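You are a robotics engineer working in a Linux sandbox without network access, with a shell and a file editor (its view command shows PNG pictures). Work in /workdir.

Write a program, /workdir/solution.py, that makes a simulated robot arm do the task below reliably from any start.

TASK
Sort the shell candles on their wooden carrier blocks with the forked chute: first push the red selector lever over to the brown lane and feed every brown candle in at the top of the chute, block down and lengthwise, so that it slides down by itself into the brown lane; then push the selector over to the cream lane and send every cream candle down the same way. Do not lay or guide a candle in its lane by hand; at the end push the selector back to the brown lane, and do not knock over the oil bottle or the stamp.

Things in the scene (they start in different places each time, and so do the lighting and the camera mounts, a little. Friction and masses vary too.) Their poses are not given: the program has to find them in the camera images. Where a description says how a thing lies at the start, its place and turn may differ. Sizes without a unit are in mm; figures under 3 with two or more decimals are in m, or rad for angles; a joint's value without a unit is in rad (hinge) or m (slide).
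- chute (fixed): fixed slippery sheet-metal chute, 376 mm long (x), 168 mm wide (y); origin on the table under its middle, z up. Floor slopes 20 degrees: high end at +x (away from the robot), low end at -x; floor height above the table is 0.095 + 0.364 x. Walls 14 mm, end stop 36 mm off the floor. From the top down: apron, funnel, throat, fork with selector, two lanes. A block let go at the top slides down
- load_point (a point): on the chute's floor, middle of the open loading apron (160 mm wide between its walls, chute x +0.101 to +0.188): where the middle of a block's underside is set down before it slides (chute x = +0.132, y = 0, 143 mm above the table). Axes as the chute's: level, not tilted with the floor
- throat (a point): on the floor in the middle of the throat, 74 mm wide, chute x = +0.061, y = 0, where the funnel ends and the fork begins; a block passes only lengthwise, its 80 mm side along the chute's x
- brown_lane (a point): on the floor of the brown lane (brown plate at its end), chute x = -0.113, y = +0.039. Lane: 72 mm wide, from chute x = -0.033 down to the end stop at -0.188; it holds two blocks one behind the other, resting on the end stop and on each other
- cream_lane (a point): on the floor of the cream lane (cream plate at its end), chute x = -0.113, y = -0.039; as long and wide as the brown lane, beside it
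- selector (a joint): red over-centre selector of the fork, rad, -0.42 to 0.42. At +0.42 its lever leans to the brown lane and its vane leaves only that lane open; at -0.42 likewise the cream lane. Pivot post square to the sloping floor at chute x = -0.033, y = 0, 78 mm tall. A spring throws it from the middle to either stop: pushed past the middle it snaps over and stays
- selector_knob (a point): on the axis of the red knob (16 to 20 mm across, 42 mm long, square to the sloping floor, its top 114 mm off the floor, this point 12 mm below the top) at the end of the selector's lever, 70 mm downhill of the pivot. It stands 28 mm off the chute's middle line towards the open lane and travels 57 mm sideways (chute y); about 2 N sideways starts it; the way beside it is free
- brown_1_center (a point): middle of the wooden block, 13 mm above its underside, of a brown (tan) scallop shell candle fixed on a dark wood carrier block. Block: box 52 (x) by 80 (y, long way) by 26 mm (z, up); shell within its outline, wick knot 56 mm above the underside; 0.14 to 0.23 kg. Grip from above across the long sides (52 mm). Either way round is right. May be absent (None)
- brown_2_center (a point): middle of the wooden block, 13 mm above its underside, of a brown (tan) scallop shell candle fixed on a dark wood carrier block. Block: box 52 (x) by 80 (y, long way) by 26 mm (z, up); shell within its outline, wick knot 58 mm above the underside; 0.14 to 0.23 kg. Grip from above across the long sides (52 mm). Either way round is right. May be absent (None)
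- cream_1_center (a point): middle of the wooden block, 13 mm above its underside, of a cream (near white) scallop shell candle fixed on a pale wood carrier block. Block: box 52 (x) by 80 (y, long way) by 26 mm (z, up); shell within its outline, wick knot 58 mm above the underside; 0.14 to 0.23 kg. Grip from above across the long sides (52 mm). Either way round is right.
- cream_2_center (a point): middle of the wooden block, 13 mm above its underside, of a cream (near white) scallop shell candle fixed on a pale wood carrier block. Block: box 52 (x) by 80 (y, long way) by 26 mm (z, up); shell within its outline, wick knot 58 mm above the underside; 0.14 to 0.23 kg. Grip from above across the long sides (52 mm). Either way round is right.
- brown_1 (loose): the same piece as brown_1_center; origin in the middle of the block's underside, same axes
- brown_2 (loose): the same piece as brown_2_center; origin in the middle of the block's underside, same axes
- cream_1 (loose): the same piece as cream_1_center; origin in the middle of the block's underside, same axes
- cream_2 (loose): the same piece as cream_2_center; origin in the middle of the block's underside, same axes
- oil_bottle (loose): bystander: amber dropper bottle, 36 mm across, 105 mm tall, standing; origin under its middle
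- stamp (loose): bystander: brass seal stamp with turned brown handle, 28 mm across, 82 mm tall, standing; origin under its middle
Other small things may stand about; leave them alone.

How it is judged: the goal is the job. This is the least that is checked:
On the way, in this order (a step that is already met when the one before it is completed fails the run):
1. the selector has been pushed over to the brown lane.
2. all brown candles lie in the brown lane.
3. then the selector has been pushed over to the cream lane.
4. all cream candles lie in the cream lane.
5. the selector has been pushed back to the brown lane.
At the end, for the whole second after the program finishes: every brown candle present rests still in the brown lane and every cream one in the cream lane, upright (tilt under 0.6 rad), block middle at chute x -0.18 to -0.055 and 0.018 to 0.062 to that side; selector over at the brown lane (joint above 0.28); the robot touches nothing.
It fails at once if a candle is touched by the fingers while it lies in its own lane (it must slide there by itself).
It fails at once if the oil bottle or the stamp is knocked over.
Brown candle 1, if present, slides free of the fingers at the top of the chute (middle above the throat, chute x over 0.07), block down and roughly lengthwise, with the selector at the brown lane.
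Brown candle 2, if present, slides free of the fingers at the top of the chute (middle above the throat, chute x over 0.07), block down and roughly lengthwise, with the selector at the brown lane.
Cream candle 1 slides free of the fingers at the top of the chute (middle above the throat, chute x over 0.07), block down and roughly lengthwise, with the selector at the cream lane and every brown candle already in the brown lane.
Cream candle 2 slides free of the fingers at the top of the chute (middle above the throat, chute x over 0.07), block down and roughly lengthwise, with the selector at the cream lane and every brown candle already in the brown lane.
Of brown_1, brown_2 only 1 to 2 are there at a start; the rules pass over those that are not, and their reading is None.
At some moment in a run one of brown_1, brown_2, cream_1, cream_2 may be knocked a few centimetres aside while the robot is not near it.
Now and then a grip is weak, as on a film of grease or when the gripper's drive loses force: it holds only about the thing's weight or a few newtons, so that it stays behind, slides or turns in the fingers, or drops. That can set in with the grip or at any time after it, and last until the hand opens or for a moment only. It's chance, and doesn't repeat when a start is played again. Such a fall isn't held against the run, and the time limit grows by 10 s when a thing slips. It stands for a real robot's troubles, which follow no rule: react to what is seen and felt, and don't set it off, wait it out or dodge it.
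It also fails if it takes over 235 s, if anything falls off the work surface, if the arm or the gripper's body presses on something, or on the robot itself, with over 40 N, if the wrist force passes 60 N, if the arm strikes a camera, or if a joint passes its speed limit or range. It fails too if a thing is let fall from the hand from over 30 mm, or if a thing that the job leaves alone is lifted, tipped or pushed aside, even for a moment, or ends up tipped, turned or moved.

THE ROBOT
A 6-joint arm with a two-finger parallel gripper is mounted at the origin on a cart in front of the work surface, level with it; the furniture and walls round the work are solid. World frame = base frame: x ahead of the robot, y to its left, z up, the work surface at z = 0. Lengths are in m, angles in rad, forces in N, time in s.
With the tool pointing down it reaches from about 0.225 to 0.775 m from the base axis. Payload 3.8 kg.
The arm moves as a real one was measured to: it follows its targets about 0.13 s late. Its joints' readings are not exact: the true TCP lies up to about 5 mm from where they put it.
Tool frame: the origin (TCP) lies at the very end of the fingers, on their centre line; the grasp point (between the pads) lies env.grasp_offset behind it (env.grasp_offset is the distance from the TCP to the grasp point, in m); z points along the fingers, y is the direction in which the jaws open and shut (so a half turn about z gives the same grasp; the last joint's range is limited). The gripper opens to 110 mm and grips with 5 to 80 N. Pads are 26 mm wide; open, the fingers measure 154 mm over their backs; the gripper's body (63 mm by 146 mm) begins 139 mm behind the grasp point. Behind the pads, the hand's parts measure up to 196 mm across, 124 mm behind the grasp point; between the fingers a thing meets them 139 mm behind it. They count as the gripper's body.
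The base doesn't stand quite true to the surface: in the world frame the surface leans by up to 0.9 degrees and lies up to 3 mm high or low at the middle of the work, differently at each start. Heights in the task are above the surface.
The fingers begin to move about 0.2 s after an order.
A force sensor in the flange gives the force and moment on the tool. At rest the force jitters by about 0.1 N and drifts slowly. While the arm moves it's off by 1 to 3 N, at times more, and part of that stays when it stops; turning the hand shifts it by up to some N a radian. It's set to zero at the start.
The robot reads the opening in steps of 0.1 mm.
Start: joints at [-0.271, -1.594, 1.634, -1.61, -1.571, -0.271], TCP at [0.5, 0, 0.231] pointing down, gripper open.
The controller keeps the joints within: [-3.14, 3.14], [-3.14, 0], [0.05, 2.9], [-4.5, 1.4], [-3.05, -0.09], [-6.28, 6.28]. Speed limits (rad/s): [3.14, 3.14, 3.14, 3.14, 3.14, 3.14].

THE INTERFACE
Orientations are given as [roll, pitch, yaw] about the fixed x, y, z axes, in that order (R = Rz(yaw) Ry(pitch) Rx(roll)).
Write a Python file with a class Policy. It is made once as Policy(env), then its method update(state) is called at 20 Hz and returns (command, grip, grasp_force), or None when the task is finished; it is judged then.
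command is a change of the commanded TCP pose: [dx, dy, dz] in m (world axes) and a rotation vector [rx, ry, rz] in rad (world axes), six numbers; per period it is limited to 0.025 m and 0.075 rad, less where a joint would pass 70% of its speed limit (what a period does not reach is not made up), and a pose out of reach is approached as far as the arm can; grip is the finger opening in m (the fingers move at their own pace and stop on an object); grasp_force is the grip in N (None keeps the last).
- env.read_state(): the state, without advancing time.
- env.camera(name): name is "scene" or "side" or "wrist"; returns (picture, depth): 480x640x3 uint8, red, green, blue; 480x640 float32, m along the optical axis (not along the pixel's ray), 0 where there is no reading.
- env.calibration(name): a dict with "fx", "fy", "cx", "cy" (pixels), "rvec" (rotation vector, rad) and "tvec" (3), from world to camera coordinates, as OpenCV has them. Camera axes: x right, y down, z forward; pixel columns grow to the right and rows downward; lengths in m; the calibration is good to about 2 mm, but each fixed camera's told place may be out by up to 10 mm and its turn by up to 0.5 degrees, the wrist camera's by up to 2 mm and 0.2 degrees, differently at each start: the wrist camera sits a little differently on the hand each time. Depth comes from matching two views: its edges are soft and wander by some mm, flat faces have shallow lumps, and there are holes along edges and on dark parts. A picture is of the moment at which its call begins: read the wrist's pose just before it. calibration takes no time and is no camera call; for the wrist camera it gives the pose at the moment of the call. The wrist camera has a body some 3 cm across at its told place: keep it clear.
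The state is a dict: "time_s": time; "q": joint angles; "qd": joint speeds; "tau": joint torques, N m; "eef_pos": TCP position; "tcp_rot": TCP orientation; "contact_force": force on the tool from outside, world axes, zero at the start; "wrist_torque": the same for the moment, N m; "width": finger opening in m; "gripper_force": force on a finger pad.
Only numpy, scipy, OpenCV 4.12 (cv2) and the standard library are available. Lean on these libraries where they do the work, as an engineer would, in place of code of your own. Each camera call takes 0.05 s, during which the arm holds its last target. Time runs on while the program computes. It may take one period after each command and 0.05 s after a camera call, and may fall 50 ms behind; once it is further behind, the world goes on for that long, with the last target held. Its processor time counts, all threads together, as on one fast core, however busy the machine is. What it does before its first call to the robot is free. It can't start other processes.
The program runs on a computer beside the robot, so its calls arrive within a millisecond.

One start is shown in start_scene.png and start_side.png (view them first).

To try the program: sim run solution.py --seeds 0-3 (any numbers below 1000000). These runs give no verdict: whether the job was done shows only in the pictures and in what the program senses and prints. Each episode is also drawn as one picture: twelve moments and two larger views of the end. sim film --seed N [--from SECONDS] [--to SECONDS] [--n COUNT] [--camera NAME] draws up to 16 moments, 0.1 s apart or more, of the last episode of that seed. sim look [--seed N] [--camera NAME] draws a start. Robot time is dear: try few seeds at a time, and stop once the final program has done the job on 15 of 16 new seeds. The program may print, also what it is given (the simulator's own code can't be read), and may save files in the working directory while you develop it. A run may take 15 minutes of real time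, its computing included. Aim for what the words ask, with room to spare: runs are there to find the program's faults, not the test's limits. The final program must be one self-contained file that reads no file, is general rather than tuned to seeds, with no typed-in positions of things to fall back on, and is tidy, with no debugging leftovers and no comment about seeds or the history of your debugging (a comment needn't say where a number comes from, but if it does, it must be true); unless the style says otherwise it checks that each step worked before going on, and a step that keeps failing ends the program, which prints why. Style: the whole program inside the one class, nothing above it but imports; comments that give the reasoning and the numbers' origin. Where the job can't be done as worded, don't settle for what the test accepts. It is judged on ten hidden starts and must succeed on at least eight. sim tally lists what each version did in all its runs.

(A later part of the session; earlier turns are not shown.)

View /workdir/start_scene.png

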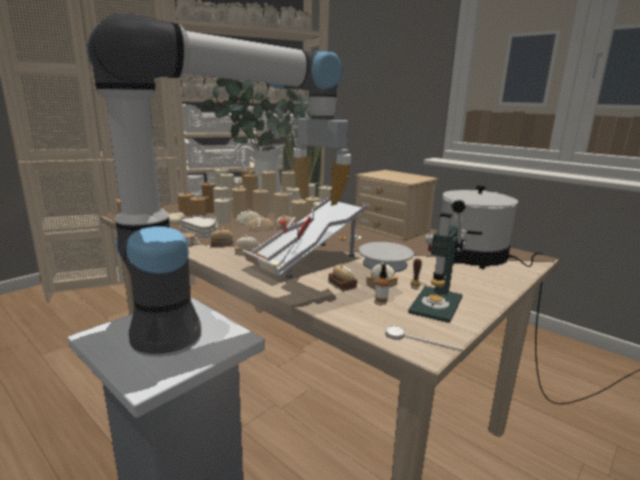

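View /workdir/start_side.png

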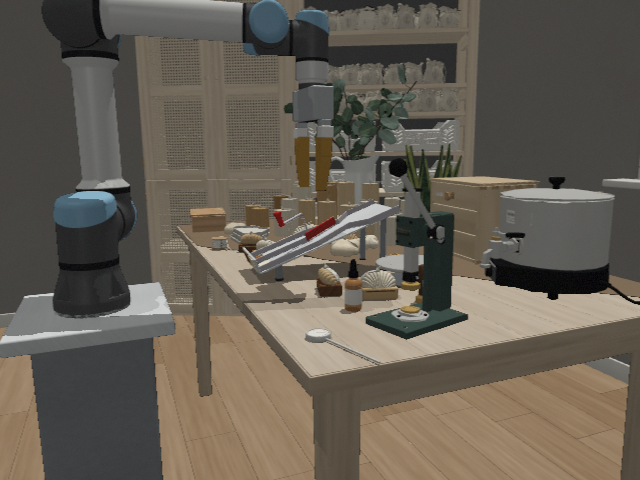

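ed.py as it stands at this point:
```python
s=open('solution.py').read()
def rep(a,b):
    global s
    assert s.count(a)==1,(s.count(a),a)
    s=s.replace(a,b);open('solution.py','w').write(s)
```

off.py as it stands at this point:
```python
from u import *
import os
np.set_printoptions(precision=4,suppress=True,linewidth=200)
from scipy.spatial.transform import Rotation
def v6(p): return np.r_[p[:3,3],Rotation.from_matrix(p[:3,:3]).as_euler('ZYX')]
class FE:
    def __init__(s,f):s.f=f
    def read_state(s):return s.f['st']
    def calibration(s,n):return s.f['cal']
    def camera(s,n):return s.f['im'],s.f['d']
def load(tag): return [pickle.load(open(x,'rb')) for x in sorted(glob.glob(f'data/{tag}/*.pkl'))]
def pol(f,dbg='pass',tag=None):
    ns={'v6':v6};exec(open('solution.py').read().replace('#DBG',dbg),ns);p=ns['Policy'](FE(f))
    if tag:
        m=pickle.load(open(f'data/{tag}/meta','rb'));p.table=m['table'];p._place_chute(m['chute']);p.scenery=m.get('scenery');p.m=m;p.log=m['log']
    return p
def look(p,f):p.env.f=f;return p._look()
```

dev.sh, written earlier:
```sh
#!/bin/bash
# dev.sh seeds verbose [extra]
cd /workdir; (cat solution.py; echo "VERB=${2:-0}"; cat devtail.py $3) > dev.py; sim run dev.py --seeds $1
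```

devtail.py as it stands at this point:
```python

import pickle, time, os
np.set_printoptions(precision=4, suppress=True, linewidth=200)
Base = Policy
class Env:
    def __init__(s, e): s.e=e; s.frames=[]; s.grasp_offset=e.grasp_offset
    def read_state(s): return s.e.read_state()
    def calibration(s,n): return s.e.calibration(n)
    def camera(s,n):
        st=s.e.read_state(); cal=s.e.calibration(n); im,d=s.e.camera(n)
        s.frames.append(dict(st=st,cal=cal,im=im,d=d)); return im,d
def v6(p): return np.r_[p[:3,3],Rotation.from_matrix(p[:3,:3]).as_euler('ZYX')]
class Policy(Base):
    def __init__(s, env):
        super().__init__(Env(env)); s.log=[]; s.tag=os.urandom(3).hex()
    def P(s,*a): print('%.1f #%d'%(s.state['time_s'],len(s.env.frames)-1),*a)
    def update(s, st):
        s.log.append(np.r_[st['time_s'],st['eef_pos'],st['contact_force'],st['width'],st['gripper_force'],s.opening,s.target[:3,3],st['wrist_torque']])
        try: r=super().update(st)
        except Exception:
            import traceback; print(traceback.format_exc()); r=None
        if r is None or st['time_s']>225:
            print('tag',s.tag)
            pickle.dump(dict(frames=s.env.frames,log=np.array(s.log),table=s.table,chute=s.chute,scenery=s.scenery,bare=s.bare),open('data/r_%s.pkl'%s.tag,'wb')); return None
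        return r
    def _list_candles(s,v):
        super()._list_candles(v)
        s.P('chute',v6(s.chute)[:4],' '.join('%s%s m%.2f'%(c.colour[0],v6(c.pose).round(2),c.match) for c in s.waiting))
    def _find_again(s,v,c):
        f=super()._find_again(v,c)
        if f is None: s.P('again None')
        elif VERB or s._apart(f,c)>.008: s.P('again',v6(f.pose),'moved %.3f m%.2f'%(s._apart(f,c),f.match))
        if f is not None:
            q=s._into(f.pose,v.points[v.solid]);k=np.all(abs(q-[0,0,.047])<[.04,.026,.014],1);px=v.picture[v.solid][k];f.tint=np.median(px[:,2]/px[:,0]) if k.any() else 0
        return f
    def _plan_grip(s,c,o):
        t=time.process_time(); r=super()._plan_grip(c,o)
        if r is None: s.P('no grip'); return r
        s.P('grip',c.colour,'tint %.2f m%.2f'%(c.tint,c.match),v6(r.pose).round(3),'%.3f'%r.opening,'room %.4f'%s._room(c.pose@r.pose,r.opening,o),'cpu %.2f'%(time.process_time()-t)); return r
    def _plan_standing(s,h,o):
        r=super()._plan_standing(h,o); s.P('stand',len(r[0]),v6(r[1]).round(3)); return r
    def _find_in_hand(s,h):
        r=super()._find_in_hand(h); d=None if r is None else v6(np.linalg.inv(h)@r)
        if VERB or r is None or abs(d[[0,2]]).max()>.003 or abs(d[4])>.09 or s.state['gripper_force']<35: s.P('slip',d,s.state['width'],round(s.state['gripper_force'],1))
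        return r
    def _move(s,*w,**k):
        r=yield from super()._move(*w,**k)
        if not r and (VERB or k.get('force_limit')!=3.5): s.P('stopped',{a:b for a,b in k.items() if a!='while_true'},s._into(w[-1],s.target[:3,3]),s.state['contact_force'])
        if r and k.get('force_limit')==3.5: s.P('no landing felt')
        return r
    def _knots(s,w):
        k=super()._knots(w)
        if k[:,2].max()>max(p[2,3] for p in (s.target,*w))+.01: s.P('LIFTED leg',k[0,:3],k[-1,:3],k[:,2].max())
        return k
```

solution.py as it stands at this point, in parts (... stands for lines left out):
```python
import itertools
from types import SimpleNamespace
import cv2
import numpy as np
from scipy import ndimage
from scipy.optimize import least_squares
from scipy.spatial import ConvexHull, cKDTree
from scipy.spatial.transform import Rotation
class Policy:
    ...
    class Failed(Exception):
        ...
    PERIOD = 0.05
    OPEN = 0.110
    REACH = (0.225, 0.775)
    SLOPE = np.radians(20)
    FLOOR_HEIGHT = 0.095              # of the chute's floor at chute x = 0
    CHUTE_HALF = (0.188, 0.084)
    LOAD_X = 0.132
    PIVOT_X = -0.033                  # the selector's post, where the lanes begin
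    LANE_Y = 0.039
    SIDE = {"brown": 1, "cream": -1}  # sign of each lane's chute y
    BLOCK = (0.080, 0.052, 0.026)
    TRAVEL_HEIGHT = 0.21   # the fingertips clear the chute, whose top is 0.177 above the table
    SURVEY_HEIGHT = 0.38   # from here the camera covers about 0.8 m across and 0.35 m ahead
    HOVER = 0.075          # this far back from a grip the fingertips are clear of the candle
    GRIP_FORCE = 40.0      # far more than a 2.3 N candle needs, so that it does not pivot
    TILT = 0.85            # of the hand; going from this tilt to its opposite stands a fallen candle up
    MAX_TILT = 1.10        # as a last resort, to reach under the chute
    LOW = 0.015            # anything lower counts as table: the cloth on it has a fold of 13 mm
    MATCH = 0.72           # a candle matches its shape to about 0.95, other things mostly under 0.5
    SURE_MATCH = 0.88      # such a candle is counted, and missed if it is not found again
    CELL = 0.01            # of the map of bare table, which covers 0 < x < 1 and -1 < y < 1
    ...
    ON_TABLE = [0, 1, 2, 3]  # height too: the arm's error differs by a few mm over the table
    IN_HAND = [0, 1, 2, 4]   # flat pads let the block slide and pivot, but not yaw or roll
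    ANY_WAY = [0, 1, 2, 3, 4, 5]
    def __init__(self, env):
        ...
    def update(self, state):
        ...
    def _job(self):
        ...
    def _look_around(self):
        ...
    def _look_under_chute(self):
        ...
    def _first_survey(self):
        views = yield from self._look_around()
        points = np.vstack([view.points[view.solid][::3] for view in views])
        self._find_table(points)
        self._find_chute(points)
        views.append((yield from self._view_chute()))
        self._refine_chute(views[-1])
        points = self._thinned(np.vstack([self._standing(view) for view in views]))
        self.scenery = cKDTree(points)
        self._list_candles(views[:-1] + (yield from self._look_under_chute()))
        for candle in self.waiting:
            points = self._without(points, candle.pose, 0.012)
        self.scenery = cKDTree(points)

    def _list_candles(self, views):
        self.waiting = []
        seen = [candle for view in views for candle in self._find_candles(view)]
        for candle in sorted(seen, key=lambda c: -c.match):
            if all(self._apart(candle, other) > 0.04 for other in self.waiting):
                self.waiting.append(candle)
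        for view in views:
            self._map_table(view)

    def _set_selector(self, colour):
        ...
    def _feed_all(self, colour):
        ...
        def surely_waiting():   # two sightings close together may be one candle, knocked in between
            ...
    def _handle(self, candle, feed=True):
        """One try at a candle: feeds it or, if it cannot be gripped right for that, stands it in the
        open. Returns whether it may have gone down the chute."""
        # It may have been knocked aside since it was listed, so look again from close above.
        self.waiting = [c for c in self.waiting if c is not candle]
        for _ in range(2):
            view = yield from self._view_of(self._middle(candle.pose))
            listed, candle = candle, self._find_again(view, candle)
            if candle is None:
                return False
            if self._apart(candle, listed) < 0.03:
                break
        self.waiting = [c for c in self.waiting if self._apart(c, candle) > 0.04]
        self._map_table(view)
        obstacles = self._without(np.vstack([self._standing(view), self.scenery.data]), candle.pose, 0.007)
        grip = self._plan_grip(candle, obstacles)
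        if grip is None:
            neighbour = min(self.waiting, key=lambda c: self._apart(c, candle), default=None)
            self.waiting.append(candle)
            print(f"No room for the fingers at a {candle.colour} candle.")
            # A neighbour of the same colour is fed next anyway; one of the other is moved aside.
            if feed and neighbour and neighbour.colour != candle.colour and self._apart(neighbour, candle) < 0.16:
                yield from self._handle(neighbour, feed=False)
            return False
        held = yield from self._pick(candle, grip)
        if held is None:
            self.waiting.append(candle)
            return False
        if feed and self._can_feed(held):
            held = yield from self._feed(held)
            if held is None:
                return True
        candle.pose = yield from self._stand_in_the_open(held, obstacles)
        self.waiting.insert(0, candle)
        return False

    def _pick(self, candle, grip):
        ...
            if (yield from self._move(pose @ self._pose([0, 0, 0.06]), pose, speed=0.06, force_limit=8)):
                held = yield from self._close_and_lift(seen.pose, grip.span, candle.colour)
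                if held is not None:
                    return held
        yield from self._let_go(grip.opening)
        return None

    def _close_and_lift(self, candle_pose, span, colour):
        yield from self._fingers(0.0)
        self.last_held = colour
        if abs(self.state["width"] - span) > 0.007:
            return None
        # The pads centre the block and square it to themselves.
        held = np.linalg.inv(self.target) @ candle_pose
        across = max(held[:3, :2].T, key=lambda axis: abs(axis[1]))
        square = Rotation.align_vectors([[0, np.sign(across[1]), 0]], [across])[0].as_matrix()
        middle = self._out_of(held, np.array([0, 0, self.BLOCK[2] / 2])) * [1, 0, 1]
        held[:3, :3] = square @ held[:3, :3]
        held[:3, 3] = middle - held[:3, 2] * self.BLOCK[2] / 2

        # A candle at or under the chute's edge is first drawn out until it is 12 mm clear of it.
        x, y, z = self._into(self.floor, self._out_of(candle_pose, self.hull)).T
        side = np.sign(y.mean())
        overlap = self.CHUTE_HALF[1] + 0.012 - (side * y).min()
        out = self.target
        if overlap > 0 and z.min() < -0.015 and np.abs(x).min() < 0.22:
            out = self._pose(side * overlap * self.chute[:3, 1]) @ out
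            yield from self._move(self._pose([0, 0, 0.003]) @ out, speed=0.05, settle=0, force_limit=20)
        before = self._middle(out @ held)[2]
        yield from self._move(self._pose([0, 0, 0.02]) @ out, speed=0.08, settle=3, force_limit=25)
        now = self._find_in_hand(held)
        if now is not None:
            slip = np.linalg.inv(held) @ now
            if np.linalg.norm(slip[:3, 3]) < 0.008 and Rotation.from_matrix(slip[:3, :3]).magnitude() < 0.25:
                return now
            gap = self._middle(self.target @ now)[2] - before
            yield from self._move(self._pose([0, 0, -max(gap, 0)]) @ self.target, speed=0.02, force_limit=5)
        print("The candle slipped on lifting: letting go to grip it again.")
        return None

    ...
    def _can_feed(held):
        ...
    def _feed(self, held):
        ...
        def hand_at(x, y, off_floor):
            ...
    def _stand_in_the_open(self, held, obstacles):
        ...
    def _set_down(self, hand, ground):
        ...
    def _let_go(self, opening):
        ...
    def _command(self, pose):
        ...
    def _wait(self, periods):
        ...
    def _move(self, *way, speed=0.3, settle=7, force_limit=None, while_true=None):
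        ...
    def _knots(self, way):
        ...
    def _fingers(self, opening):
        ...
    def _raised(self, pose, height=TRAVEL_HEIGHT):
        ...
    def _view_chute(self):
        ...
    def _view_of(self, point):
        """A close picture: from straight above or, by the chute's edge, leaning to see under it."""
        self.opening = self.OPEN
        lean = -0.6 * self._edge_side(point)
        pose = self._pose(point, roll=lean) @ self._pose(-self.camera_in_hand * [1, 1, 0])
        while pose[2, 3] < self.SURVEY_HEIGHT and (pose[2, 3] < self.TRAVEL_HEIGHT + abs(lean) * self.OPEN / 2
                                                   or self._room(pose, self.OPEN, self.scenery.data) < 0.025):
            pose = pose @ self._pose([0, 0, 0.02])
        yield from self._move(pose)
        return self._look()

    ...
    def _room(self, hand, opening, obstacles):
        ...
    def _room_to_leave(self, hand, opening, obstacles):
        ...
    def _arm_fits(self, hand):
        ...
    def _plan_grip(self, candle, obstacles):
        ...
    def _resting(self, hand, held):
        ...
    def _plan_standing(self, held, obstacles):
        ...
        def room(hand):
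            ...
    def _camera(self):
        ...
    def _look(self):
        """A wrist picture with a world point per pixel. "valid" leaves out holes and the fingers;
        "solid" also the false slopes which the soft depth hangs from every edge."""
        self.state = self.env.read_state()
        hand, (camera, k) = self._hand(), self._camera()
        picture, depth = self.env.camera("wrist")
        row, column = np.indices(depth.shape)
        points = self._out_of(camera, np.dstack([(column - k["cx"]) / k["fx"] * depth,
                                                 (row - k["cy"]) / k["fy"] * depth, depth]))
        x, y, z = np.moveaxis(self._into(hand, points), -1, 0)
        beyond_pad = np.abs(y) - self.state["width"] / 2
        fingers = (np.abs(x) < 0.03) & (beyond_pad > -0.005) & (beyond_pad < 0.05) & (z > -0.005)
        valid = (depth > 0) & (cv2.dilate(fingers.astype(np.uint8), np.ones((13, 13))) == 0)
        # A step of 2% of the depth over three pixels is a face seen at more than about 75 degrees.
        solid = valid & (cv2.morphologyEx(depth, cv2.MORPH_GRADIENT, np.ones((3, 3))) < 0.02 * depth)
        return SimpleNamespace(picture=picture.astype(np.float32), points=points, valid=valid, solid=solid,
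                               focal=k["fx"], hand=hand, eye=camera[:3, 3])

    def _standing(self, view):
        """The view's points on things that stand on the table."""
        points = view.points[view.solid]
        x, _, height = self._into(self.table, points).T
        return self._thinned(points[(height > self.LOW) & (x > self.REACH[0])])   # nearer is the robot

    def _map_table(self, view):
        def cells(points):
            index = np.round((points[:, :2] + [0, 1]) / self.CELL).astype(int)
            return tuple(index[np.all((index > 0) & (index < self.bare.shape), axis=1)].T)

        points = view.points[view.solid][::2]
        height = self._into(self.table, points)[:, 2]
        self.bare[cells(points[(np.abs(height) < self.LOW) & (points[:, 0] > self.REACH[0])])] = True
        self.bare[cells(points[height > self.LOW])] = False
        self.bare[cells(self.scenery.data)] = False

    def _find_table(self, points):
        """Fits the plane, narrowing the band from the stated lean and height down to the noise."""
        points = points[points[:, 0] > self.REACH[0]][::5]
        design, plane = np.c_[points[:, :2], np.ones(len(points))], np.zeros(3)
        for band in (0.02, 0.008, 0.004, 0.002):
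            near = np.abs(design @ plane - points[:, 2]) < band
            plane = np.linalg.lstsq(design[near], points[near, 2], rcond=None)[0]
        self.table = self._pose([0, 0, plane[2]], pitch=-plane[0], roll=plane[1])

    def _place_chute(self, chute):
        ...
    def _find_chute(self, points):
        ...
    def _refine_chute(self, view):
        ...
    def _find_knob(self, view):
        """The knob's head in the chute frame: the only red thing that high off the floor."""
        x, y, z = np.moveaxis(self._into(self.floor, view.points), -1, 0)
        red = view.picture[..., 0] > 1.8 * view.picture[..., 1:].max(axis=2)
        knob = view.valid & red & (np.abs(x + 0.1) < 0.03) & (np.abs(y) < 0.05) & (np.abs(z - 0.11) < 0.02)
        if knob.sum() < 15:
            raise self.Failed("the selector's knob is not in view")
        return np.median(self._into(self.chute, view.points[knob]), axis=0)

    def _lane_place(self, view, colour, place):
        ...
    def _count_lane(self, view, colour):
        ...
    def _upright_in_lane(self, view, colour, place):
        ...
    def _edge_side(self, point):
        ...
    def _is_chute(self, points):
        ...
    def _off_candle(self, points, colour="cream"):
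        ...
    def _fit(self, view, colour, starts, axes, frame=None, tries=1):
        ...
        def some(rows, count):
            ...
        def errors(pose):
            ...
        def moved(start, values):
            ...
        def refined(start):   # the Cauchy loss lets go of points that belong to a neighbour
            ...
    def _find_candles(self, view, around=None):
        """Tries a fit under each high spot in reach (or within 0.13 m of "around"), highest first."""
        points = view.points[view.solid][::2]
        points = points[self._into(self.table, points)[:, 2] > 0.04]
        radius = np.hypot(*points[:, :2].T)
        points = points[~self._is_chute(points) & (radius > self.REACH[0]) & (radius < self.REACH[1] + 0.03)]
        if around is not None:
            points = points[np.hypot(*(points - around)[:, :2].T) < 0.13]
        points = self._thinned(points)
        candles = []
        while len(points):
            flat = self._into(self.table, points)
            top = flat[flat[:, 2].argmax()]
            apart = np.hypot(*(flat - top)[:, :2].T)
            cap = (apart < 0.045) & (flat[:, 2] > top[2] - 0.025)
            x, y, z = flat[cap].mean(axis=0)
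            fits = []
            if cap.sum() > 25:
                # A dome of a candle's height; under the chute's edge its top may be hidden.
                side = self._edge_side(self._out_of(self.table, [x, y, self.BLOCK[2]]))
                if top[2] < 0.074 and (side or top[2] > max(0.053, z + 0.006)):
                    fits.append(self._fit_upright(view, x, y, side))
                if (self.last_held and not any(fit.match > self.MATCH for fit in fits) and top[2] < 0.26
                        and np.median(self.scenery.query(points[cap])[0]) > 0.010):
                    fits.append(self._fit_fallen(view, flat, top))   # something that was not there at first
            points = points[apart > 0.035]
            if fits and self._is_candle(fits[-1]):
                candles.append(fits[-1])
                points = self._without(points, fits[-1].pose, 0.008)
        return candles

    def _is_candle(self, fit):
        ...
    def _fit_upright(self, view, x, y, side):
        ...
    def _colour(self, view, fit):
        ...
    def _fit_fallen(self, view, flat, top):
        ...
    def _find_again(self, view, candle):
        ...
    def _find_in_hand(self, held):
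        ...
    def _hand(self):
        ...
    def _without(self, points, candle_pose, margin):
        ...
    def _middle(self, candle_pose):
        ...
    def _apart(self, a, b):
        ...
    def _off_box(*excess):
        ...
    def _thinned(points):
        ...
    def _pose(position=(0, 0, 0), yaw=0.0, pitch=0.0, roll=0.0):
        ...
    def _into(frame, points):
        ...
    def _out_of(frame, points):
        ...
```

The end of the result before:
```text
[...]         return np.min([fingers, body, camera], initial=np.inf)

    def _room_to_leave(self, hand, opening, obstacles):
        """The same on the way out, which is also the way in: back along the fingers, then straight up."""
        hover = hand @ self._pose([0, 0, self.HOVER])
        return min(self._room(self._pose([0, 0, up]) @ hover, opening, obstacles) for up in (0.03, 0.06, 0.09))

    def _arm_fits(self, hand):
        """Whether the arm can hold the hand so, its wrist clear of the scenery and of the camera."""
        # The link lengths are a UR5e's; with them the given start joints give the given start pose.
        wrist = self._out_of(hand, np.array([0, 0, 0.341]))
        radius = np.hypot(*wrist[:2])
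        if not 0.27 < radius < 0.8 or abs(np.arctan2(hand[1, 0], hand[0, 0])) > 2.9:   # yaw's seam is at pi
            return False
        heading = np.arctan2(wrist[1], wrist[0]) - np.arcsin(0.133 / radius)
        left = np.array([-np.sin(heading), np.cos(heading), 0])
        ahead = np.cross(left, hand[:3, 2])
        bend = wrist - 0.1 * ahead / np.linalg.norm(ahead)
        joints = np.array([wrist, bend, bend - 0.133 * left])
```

```bash
cd /workdir; python3 - <<'E'
from ed import rep
rep("""            if np.linalg.norm(slip[:3, 3]) < 0.008 and Rotation.from_matrix(slip[:3, :3]).magnitude() < 0.25:
                return now
""","""            if (np.linalg.norm(slip[:3, 3]) < 0.008 and Rotation.from_matrix(slip[:3, :3]).magnitude() < 0.25
                    and self.state["gripper_force"] > 0.3 * self.GRIP_FORCE):
                return now
""")
rep("The candle slipped on lifting: letting go to grip it again.","The grip is weak or slipped on lifting: letting go to grip again.")
rep("""        while pose[2, 3] < self.SURVEY_HEIGHT and (pose[2, 3] < self.TRAVEL_HEIGHT + abs(lean) * self.OPEN / 2
                                                   or self._room(pose, self.OPEN, self.scenery.data) < 0.025):
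""","""        lowest = max(self.TRAVEL_HEIGHT + abs(lean) * self.OPEN / 2, point[2] + 0.1)
        while pose[2, 3] < self.SURVEY_HEIGHT and (pose[2, 3] < lowest
                                                   or self._room(pose, self.OPEN, self.scenery.data) < 0.025):
""")
rep("> 1.8 * view.picture","> 1.4 * view.picture")
rep("    def _close_and_lift(self, candle_pose, span, colour):\n",'    def _close_and_lift(self, candle_pose, span, colour):\n        """Closes on the block and checks by opening, pad force and picture that it comes along."""\n')
E
sim run solution.py --seeds 100-107
```

```text
seed 100: ran (93.19 s, 14.34 s of it while the program computed)
  peaks (forces smoothed over 0.04 s; joint_speed as a share of its limit): {'wrist_N': 9.78, 'joint_speed': 0.46}
  printed:
    No room for the fingers at a cream candle.
    No room for the fingers at a cream candle.
    No room for the fingers at a cream candle.
    No room for the fingers at a cream candle.
    No room for the fingers at a cream candle.
    No room for the fingers at a cream candle.
    No room for the fingers at a cream candle.
    No room for the fingers at a cream candle.
    No room for the fingers at a cream candle.
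    No room for the fingers at a cream candle.
    No room for the fingers at a cream candle.
    No room for the fingers at a cream candle.
    No room for the fingers at a cream candle.
    Stopped: after many tries only 1 of 2 cream candles are in their lane
seed 101: ran (95.65 s, 3.5 s of it while the program computed)
  peaks (forces smoothed over 0.04 s; joint_speed as a share of its limit): {'wrist_N': 9.58, 'joint_speed': 0.5}
  printed:
    Done. In their lanes: {'brown': 2, 'cream': 2}
seed 102: ran (95.25 s, 3.25 s of it while the program computed)
  peaks (forces smoothed over 0.04 s; joint_speed as a share of its limit): {'wrist_N': 8.83, 'joint_speed': 0.47}
  printed:
    Done. In their lanes: {'brown': 2, 'cream': 2}
seed 103: ran (95.62 s, 3.22 s of it while the program computed)
  peaks (forces smoothed over 0.04 s; joint_speed as a share of its limit): {'wrist_N': 9.02, 'joint_speed': 0.47}
  printed:
    Done. In their lanes: {'brown': 2, 'cream': 2}
seed 104: ran (107.77 s, 4.38 s of it while the program computed)
  peaks (forces smoothed over 0.04 s; joint_speed as a share of its limit): {'wrist_N': 11.92, 'joint_speed': 0.44}
  printed:
    The grip is weak or slipped on lifting: letting go to grip again.
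    Done. In their lanes: {'brown': 2, 'cream': 2}
seed 105: ran (92.67 s, 4.27 s of it while the program computed)
  peaks (forces smoothed over 0.04 s; joint_speed as a share of its limit): {'wrist_N': 8.87, 'joint_speed': 0.43}
  printed:
    Done. In their lanes: {'brown': 1, 'cream': 2}
seed 106: ran (119.39 s, 4.54 s of it while the program computed)
  peaks (forces smoothed over 0.04 s; joint_speed as a share of its limit): {'wrist_N': 11.04, 'joint_speed': 0.47}
  printed:
    Done. In their lanes: {'brown': 2, 'cream': 2}
seed 107: ran (92.48 s, 3.13 s of it while the program computed)
  peaks (forces smoothed over 0.04 s; joint_speed as a share of its limit): {'wrist_N': 9.1, 'joint_speed': 0.44}
  printed:
    Done. In their lanes: {'brown': 2, 'cream': 2}
seed 100 drawn, picture: /workdir/pics/film_39_100.png
seed 101 drawn, picture: /workdir/pics/film_39_101.png
seed 102 drawn, picture: /workdir/pics/film_39_102.png
seed 103 drawn, picture: /workdir/pics/film_39_103.png
seed 104 drawn, picture: /workdir/pics/film_39_104.png
seed 105 drawn, picture: /workdir/pics/film_39_105.png
seed 106 drawn, picture: /workdir/pics/film_39_106.png
seed 107 drawn, picture: /workdir/pics/film_39_107.png
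8 run
```

View /workdir/pics/film_39_100.png

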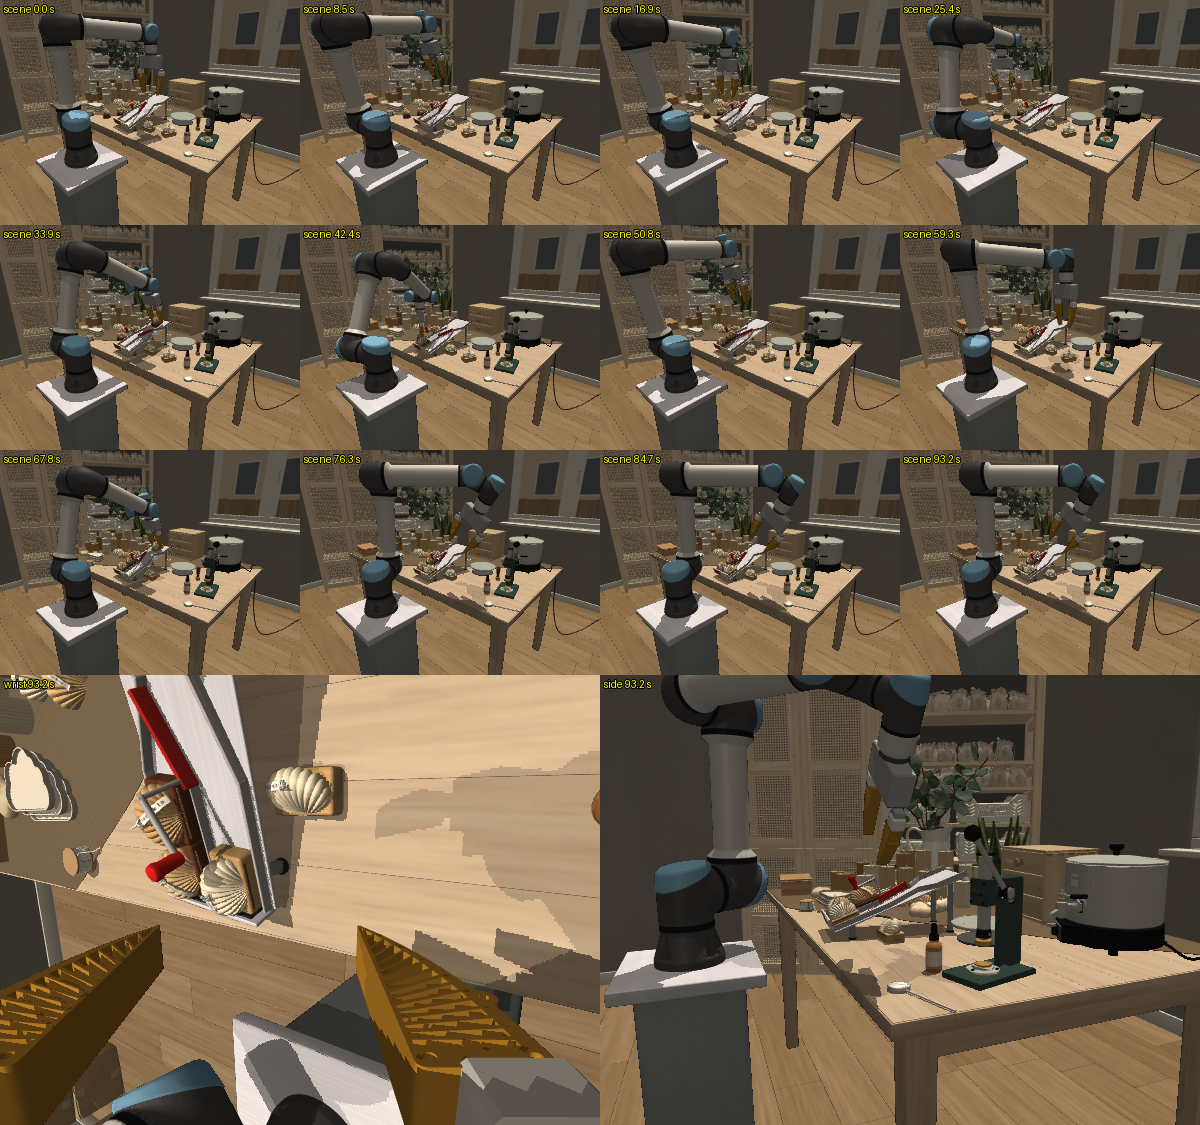

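```bash
cd /workdir; ./dev.sh 100 0 > o.txt; grep -v "No room" o.txt | head -20; T=$(grep -o "tag .*" o.txt | cut -d' ' -f2); echo $T; cat > a14.py <<E
from off import *
tag='$T';F=load(tag);p=pol(F[0],tag=tag);p.last_held='cream'
for i in list(range(7))+[len(F)-1]:
    v=look(p,F[i]);C=p._find_candles(v);print(i,[(c.colour,c.pose[:2,3].round(3).tolist(),round(float(c.match),2)) for c in C])
c=C[0]
for n,o in (('view',p._standing(v)),('scenery',p.scenery.data)):
    o=p._without(o,c.pose,.007);o=o[~p._is_chute(o)];q=p._into(c.pose,o);k=np.hypot(*q[:,:2].T)<.12;print(n,k.sum());print(q[k][::max(1,k.sum()//12)].round(3))
E
OMP_NUM_THREADS=1 python3 a14.py
```

```text
seed 100: ran (103.47 s, 14.17 s of it while the program computed)
  peaks (forces smoothed over 0.04 s; joint_speed as a share of its limit): {'wrist_N': 8.65, 'joint_speed': 0.46}
  printed:
    12.1 #6 chute [ 0.5501  0.1069  0.0027 -0.0918] c[ 0.49 -0.15  0.   -0.37  0.    0.  ] m0.99 c[ 0.5   0.01  0.   -1.56  0.   -0.  ] m0.99 b[ 0.44  0.4  -0.    1.06  0.    0.  ] m0.98 b[ 0.54  0.34  0.   -0.59  0.   -0.  ] m0.97
    23.2 #9 grip brown tint 0.57 m0.96 [0.    0.    0.007 0.    0.    0.   ] 0.076 room 0.0197 cpu 0.14
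    28.9 #11 slip [-0.0007  0.0009 -0.0124  0.      0.     -0.    ] 0.046200000000000005 40.0
    The grip is weak or slipped on lifting: letting go to grip again.
    33.6 #12 grip brown tint 0.54 m0.96 [0.    0.    0.007 0.    0.    0.   ] 0.076 room 0.0740 cpu 0.14
    47.5 #17 grip brown tint 0.57 m0.97 [0.    0.    0.007 0.    0.    0.   ] 0.076 room 0.0528 cpu 0.13
    68.6 #24 grip cream tint 0.78 m0.99 [0.    0.    0.007 0.    0.    0.   ] 0.076 room 0.0423 cpu 0.13
    82.5 #29 no grip
    84.0 #30 no grip
    85.4 #31 no grip
    86.9 #32 no grip
    88.5 #33 no grip
    90.0 #34 no grip
    91.6 #35 no grip
    93.2 #36 no grip
    94.7 #37 no grip
    96.5 #38 no grip
67b41d
0 [('cream', [0.49, -0.151], 0.99), ('cream', [0.461, -0.006], 0.98)]
1 [('cream', [0.491, -0.151], 0.96), ('cream', [0.463, -0.006], 0.97)]
2 [('cream', [0.469, -0.008], 0.95), ('brown', [0.543, 0.344], 0.96), ('brown', [0.439, 0.395], 0.96)]
3 [('brown', [0.544, 0.345], 0.97), ('brown', [0.438, 0.398], 0.97), ('cream', [0.469, -0.005], 0.96)]
4 [('cream', [0.496, -0.153], 0.93), ('brown', [0.541, 0.345], 0.77)]
5 [('brown', [0.542, 0.345], 0.97), ('cream', [0.495, -0.15], 0.92), ('brown', [0.436, 0.397], 0.97)]
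6 [('cream', [0.494, -0.151], 0.98), ('cream', [0.496, 0.005], 0.99), ('brown', [0.541, 0.343], 0.96), ('brown', [0.437, 0.395], 0.98)]
41 [('cream', [0.496, 0.005], 0.98)]
view 16
[[-0.043 -0.085  0.016]
 [-0.042 -0.094  0.017]
 [-0.042 -0.09   0.019]
 [-0.043 -0.086  0.016]
 [-0.044 -0.085  0.016]
 [-0.045 -0.086  0.019]
 [-0.042 -0.094  0.023]
 [-0.042 -0.091  0.023]
 [-0.044 -0.087  0.022]
 [-0.042 -0.095  0.026]
 [-0.043 -0.091  0.026]
 [-0.044 -0.087  0.024]
 [-0.04  -0.091  0.031]
 [-0.041 -0.096  0.028]
 [-0.041 -0.091  0.028]
 [-0.042 -0.089  0.029]]
scenery 376
[[ 0.053 -0.039  0.016]
 [ 0.009 -0.059  0.023]
 [ 0.034 -0.057  0.027]
 [ 0.049 -0.043  0.03 ]
 [ 0.002 -0.057  0.032]
 [ 0.024 -0.047  0.033]
 [-0.016 -0.055  0.032]
 [ 0.016 -0.05   0.039]
 [ 0.041 -0.047  0.042]
 [ 0.008 -0.039  0.042]
 [ 0.03  -0.047  0.045]
 [-0.013 -0.039  0.047]
 [ 0.008 -0.039  0.052]]
```

```bash
cd /workdir; python3 - <<'E'
from ed import rep
rep("""        points = self._thinned(np.vstack([self._standing(view) for view in views]))
        self.scenery = cKDTree(points)
        self._list_candles(views[:-1] + (yield from self._look_under_chute()))
        for candle in self.waiting:
            points = self._without(points, candle.pose, 0.012)
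        self.scenery = cKDTree(points)

    def _list_candles(self, views):
""","""        self.scenery = cKDTree(self._thinned(np.vstack([self._standing(view) for view in views])))
        sightings = self._list_candles(views[:-1] + (yield from self._look_under_chute()))
        points = self.scenery.data
        for candle in sightings:   # all of them: a candle knocked meanwhile was seen in two places
            if candle.match > self.SURE_MATCH or any(candle is c for c in self.waiting):
                points = self._without(points, candle.pose, 0.010)
        self.scenery = cKDTree(points)

    def _list_candles(self, views):
        \"\"\"Keeps the best sighting of each candle as waiting; returns all the sightings.\"\"\"
""")
rep("""        for view in views:
            self._map_table(view)
""","""        for view in views:
            self._map_table(view)
        return seen
""")
rep("""    def _map_table(self, view):
""","""    def _map_table(self, view):
        \"\"\"Brings the scenery and the map of bare table up to date.\"\"\"
""")
rep("""        points = view.points[view.solid][::2]
        height = self._into(self.table, points)[:, 2]
""","""        # Low points that the camera now sees through were on a candle that has since moved.
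        points = self.scenery.data
        gone = (self._into(self.table, points)[:, 2] < 0.07) & self._seen_through(view, points)
        self.scenery = cKDTree(points[~gone])

        points = view.points[view.solid][::2]
        height = self._into(self.table, points)[:, 2]
""")
rep("""    def _find_table(""","""    def _seen_through(self, view, points):
        \"\"\"Which points lie well in front of all that the view shows within six pixels of them.\"\"\"
        x, y, z = self._into(view.camera, points).T
        pixels = np.array([y, x]) * view.focal / np.maximum(z, 1e-6) + view.centre[:, None]
        nearest = ndimage.map_coordinates(cv2.erode(cv2.medianBlur(view.depth, 3), np.ones((13, 13))), pixels, order=0)
        return (z > 0) & (nearest > z + 0.008)

    def _find_table(""")
rep("""                               focal=k["fx"], hand=hand, eye=camera[:3, 3])""","""                               depth=depth, focal=k["fx"], centre=np.array([k["cy"], k["cx"]]),
                               hand=hand, camera=camera, eye=camera[:3, 3])""")
rep("""            self.waiting.append(candle)
            print(f"No room for the fingers at a {candle.colour} candle.")
""","""            print(f"No room for the fingers at a {candle.colour} candle: leaving it for the next search.")
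""")
E
cat >> a14.py <<'E'
for ids in ((len(F)-1,),(5,6)):
  n=len(p.scenery.data)
  for i in ids:p._map_table(look(p,F[i]))
  o=p._without(np.vstack([p._standing(v),p.scenery.data]),c.pose,.007);g=p._plan_grip(c,o);print(n,len(p.scenery.data),g and (v6(g.pose),p._room(c.pose@g.pose,g.opening,o)))
E
OMP_NUM_THREADS=1 python3 a14.py | tail -2
sed -i 's/        super()._list_candles(v)/        r=super()._list_candles(v)/; s/for c in s.waiting))$/for c in s.waiting)); return r/' devtail.py; ./dev.sh 100 0; awk 'length>120{print FILENAME": "FNR}' solution.py
```

```text
29321 28945 (array([-0.0016,  0.    ,  0.0072,  0.    ,  0.2618,  0.    ]), np.float64(0.020558590189180704))
28945 28937 (array([-0.0016,  0.    ,  0.0072,  0.    ,  0.2618,  0.    ]), np.float64(0.020558590189180704))
seed 100: ran (103.73 s, 3.93 s of it while the program computed)
  peaks (forces smoothed over 0.04 s; joint_speed as a share of its limit): {'wrist_N': 9.38, 'joint_speed': 0.52}
  printed:
    12.1 #6 chute [ 0.5501  0.1069  0.0027 -0.0918] c[ 0.49 -0.15  0.   -0.37  0.    0.  ] m0.99 c[ 0.5   0.01  0.   -1.56  0.   -0.  ] m0.98 b[0.44 0.4  0.   0.98 0.   0.  ] m0.97 b[ 0.54  0.35  0.   -0.6   0.   -0.  ] m0.97
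    23.2 #9 grip brown tint 0.57 m0.96 [0.    0.    0.007 0.    0.    0.   ] 0.076 room 0.0198 cpu 0.14
    37.6 #14 grip brown tint 0.54 m0.95 [0.    0.    0.007 0.    0.    0.   ] 0.076 room 0.0739 cpu 0.13
    43.1 #16 slip [-0.0003 -0.0007 -0.0191  0.      0.     -0.    ] 0.045045 3.7
    The grip is weak or slipped on lifting: letting go to grip again.
    47.1 #17 grip brown tint 0.54 m0.97 [0.    0.    0.007 0.    0.    0.   ] 0.076 room 0.0754 cpu 0.13
    67.4 #24 grip cream tint 0.78 m0.99 [0.    0.    0.007 0.    0.    0.   ] 0.076 room 0.0428 cpu 0.13
    81.2 #29 grip cream tint 0.79 m0.98 [-0.002  0.     0.007  0.     0.262  0.   ] 0.076 room 0.0219 cpu 0.11
    Done. In their lanes: {'brown': 2, 'cream': 2}
    tag e84f4e
seed 100 drawn, picture: /workdir/pics/film_41_100.png
1 run
```

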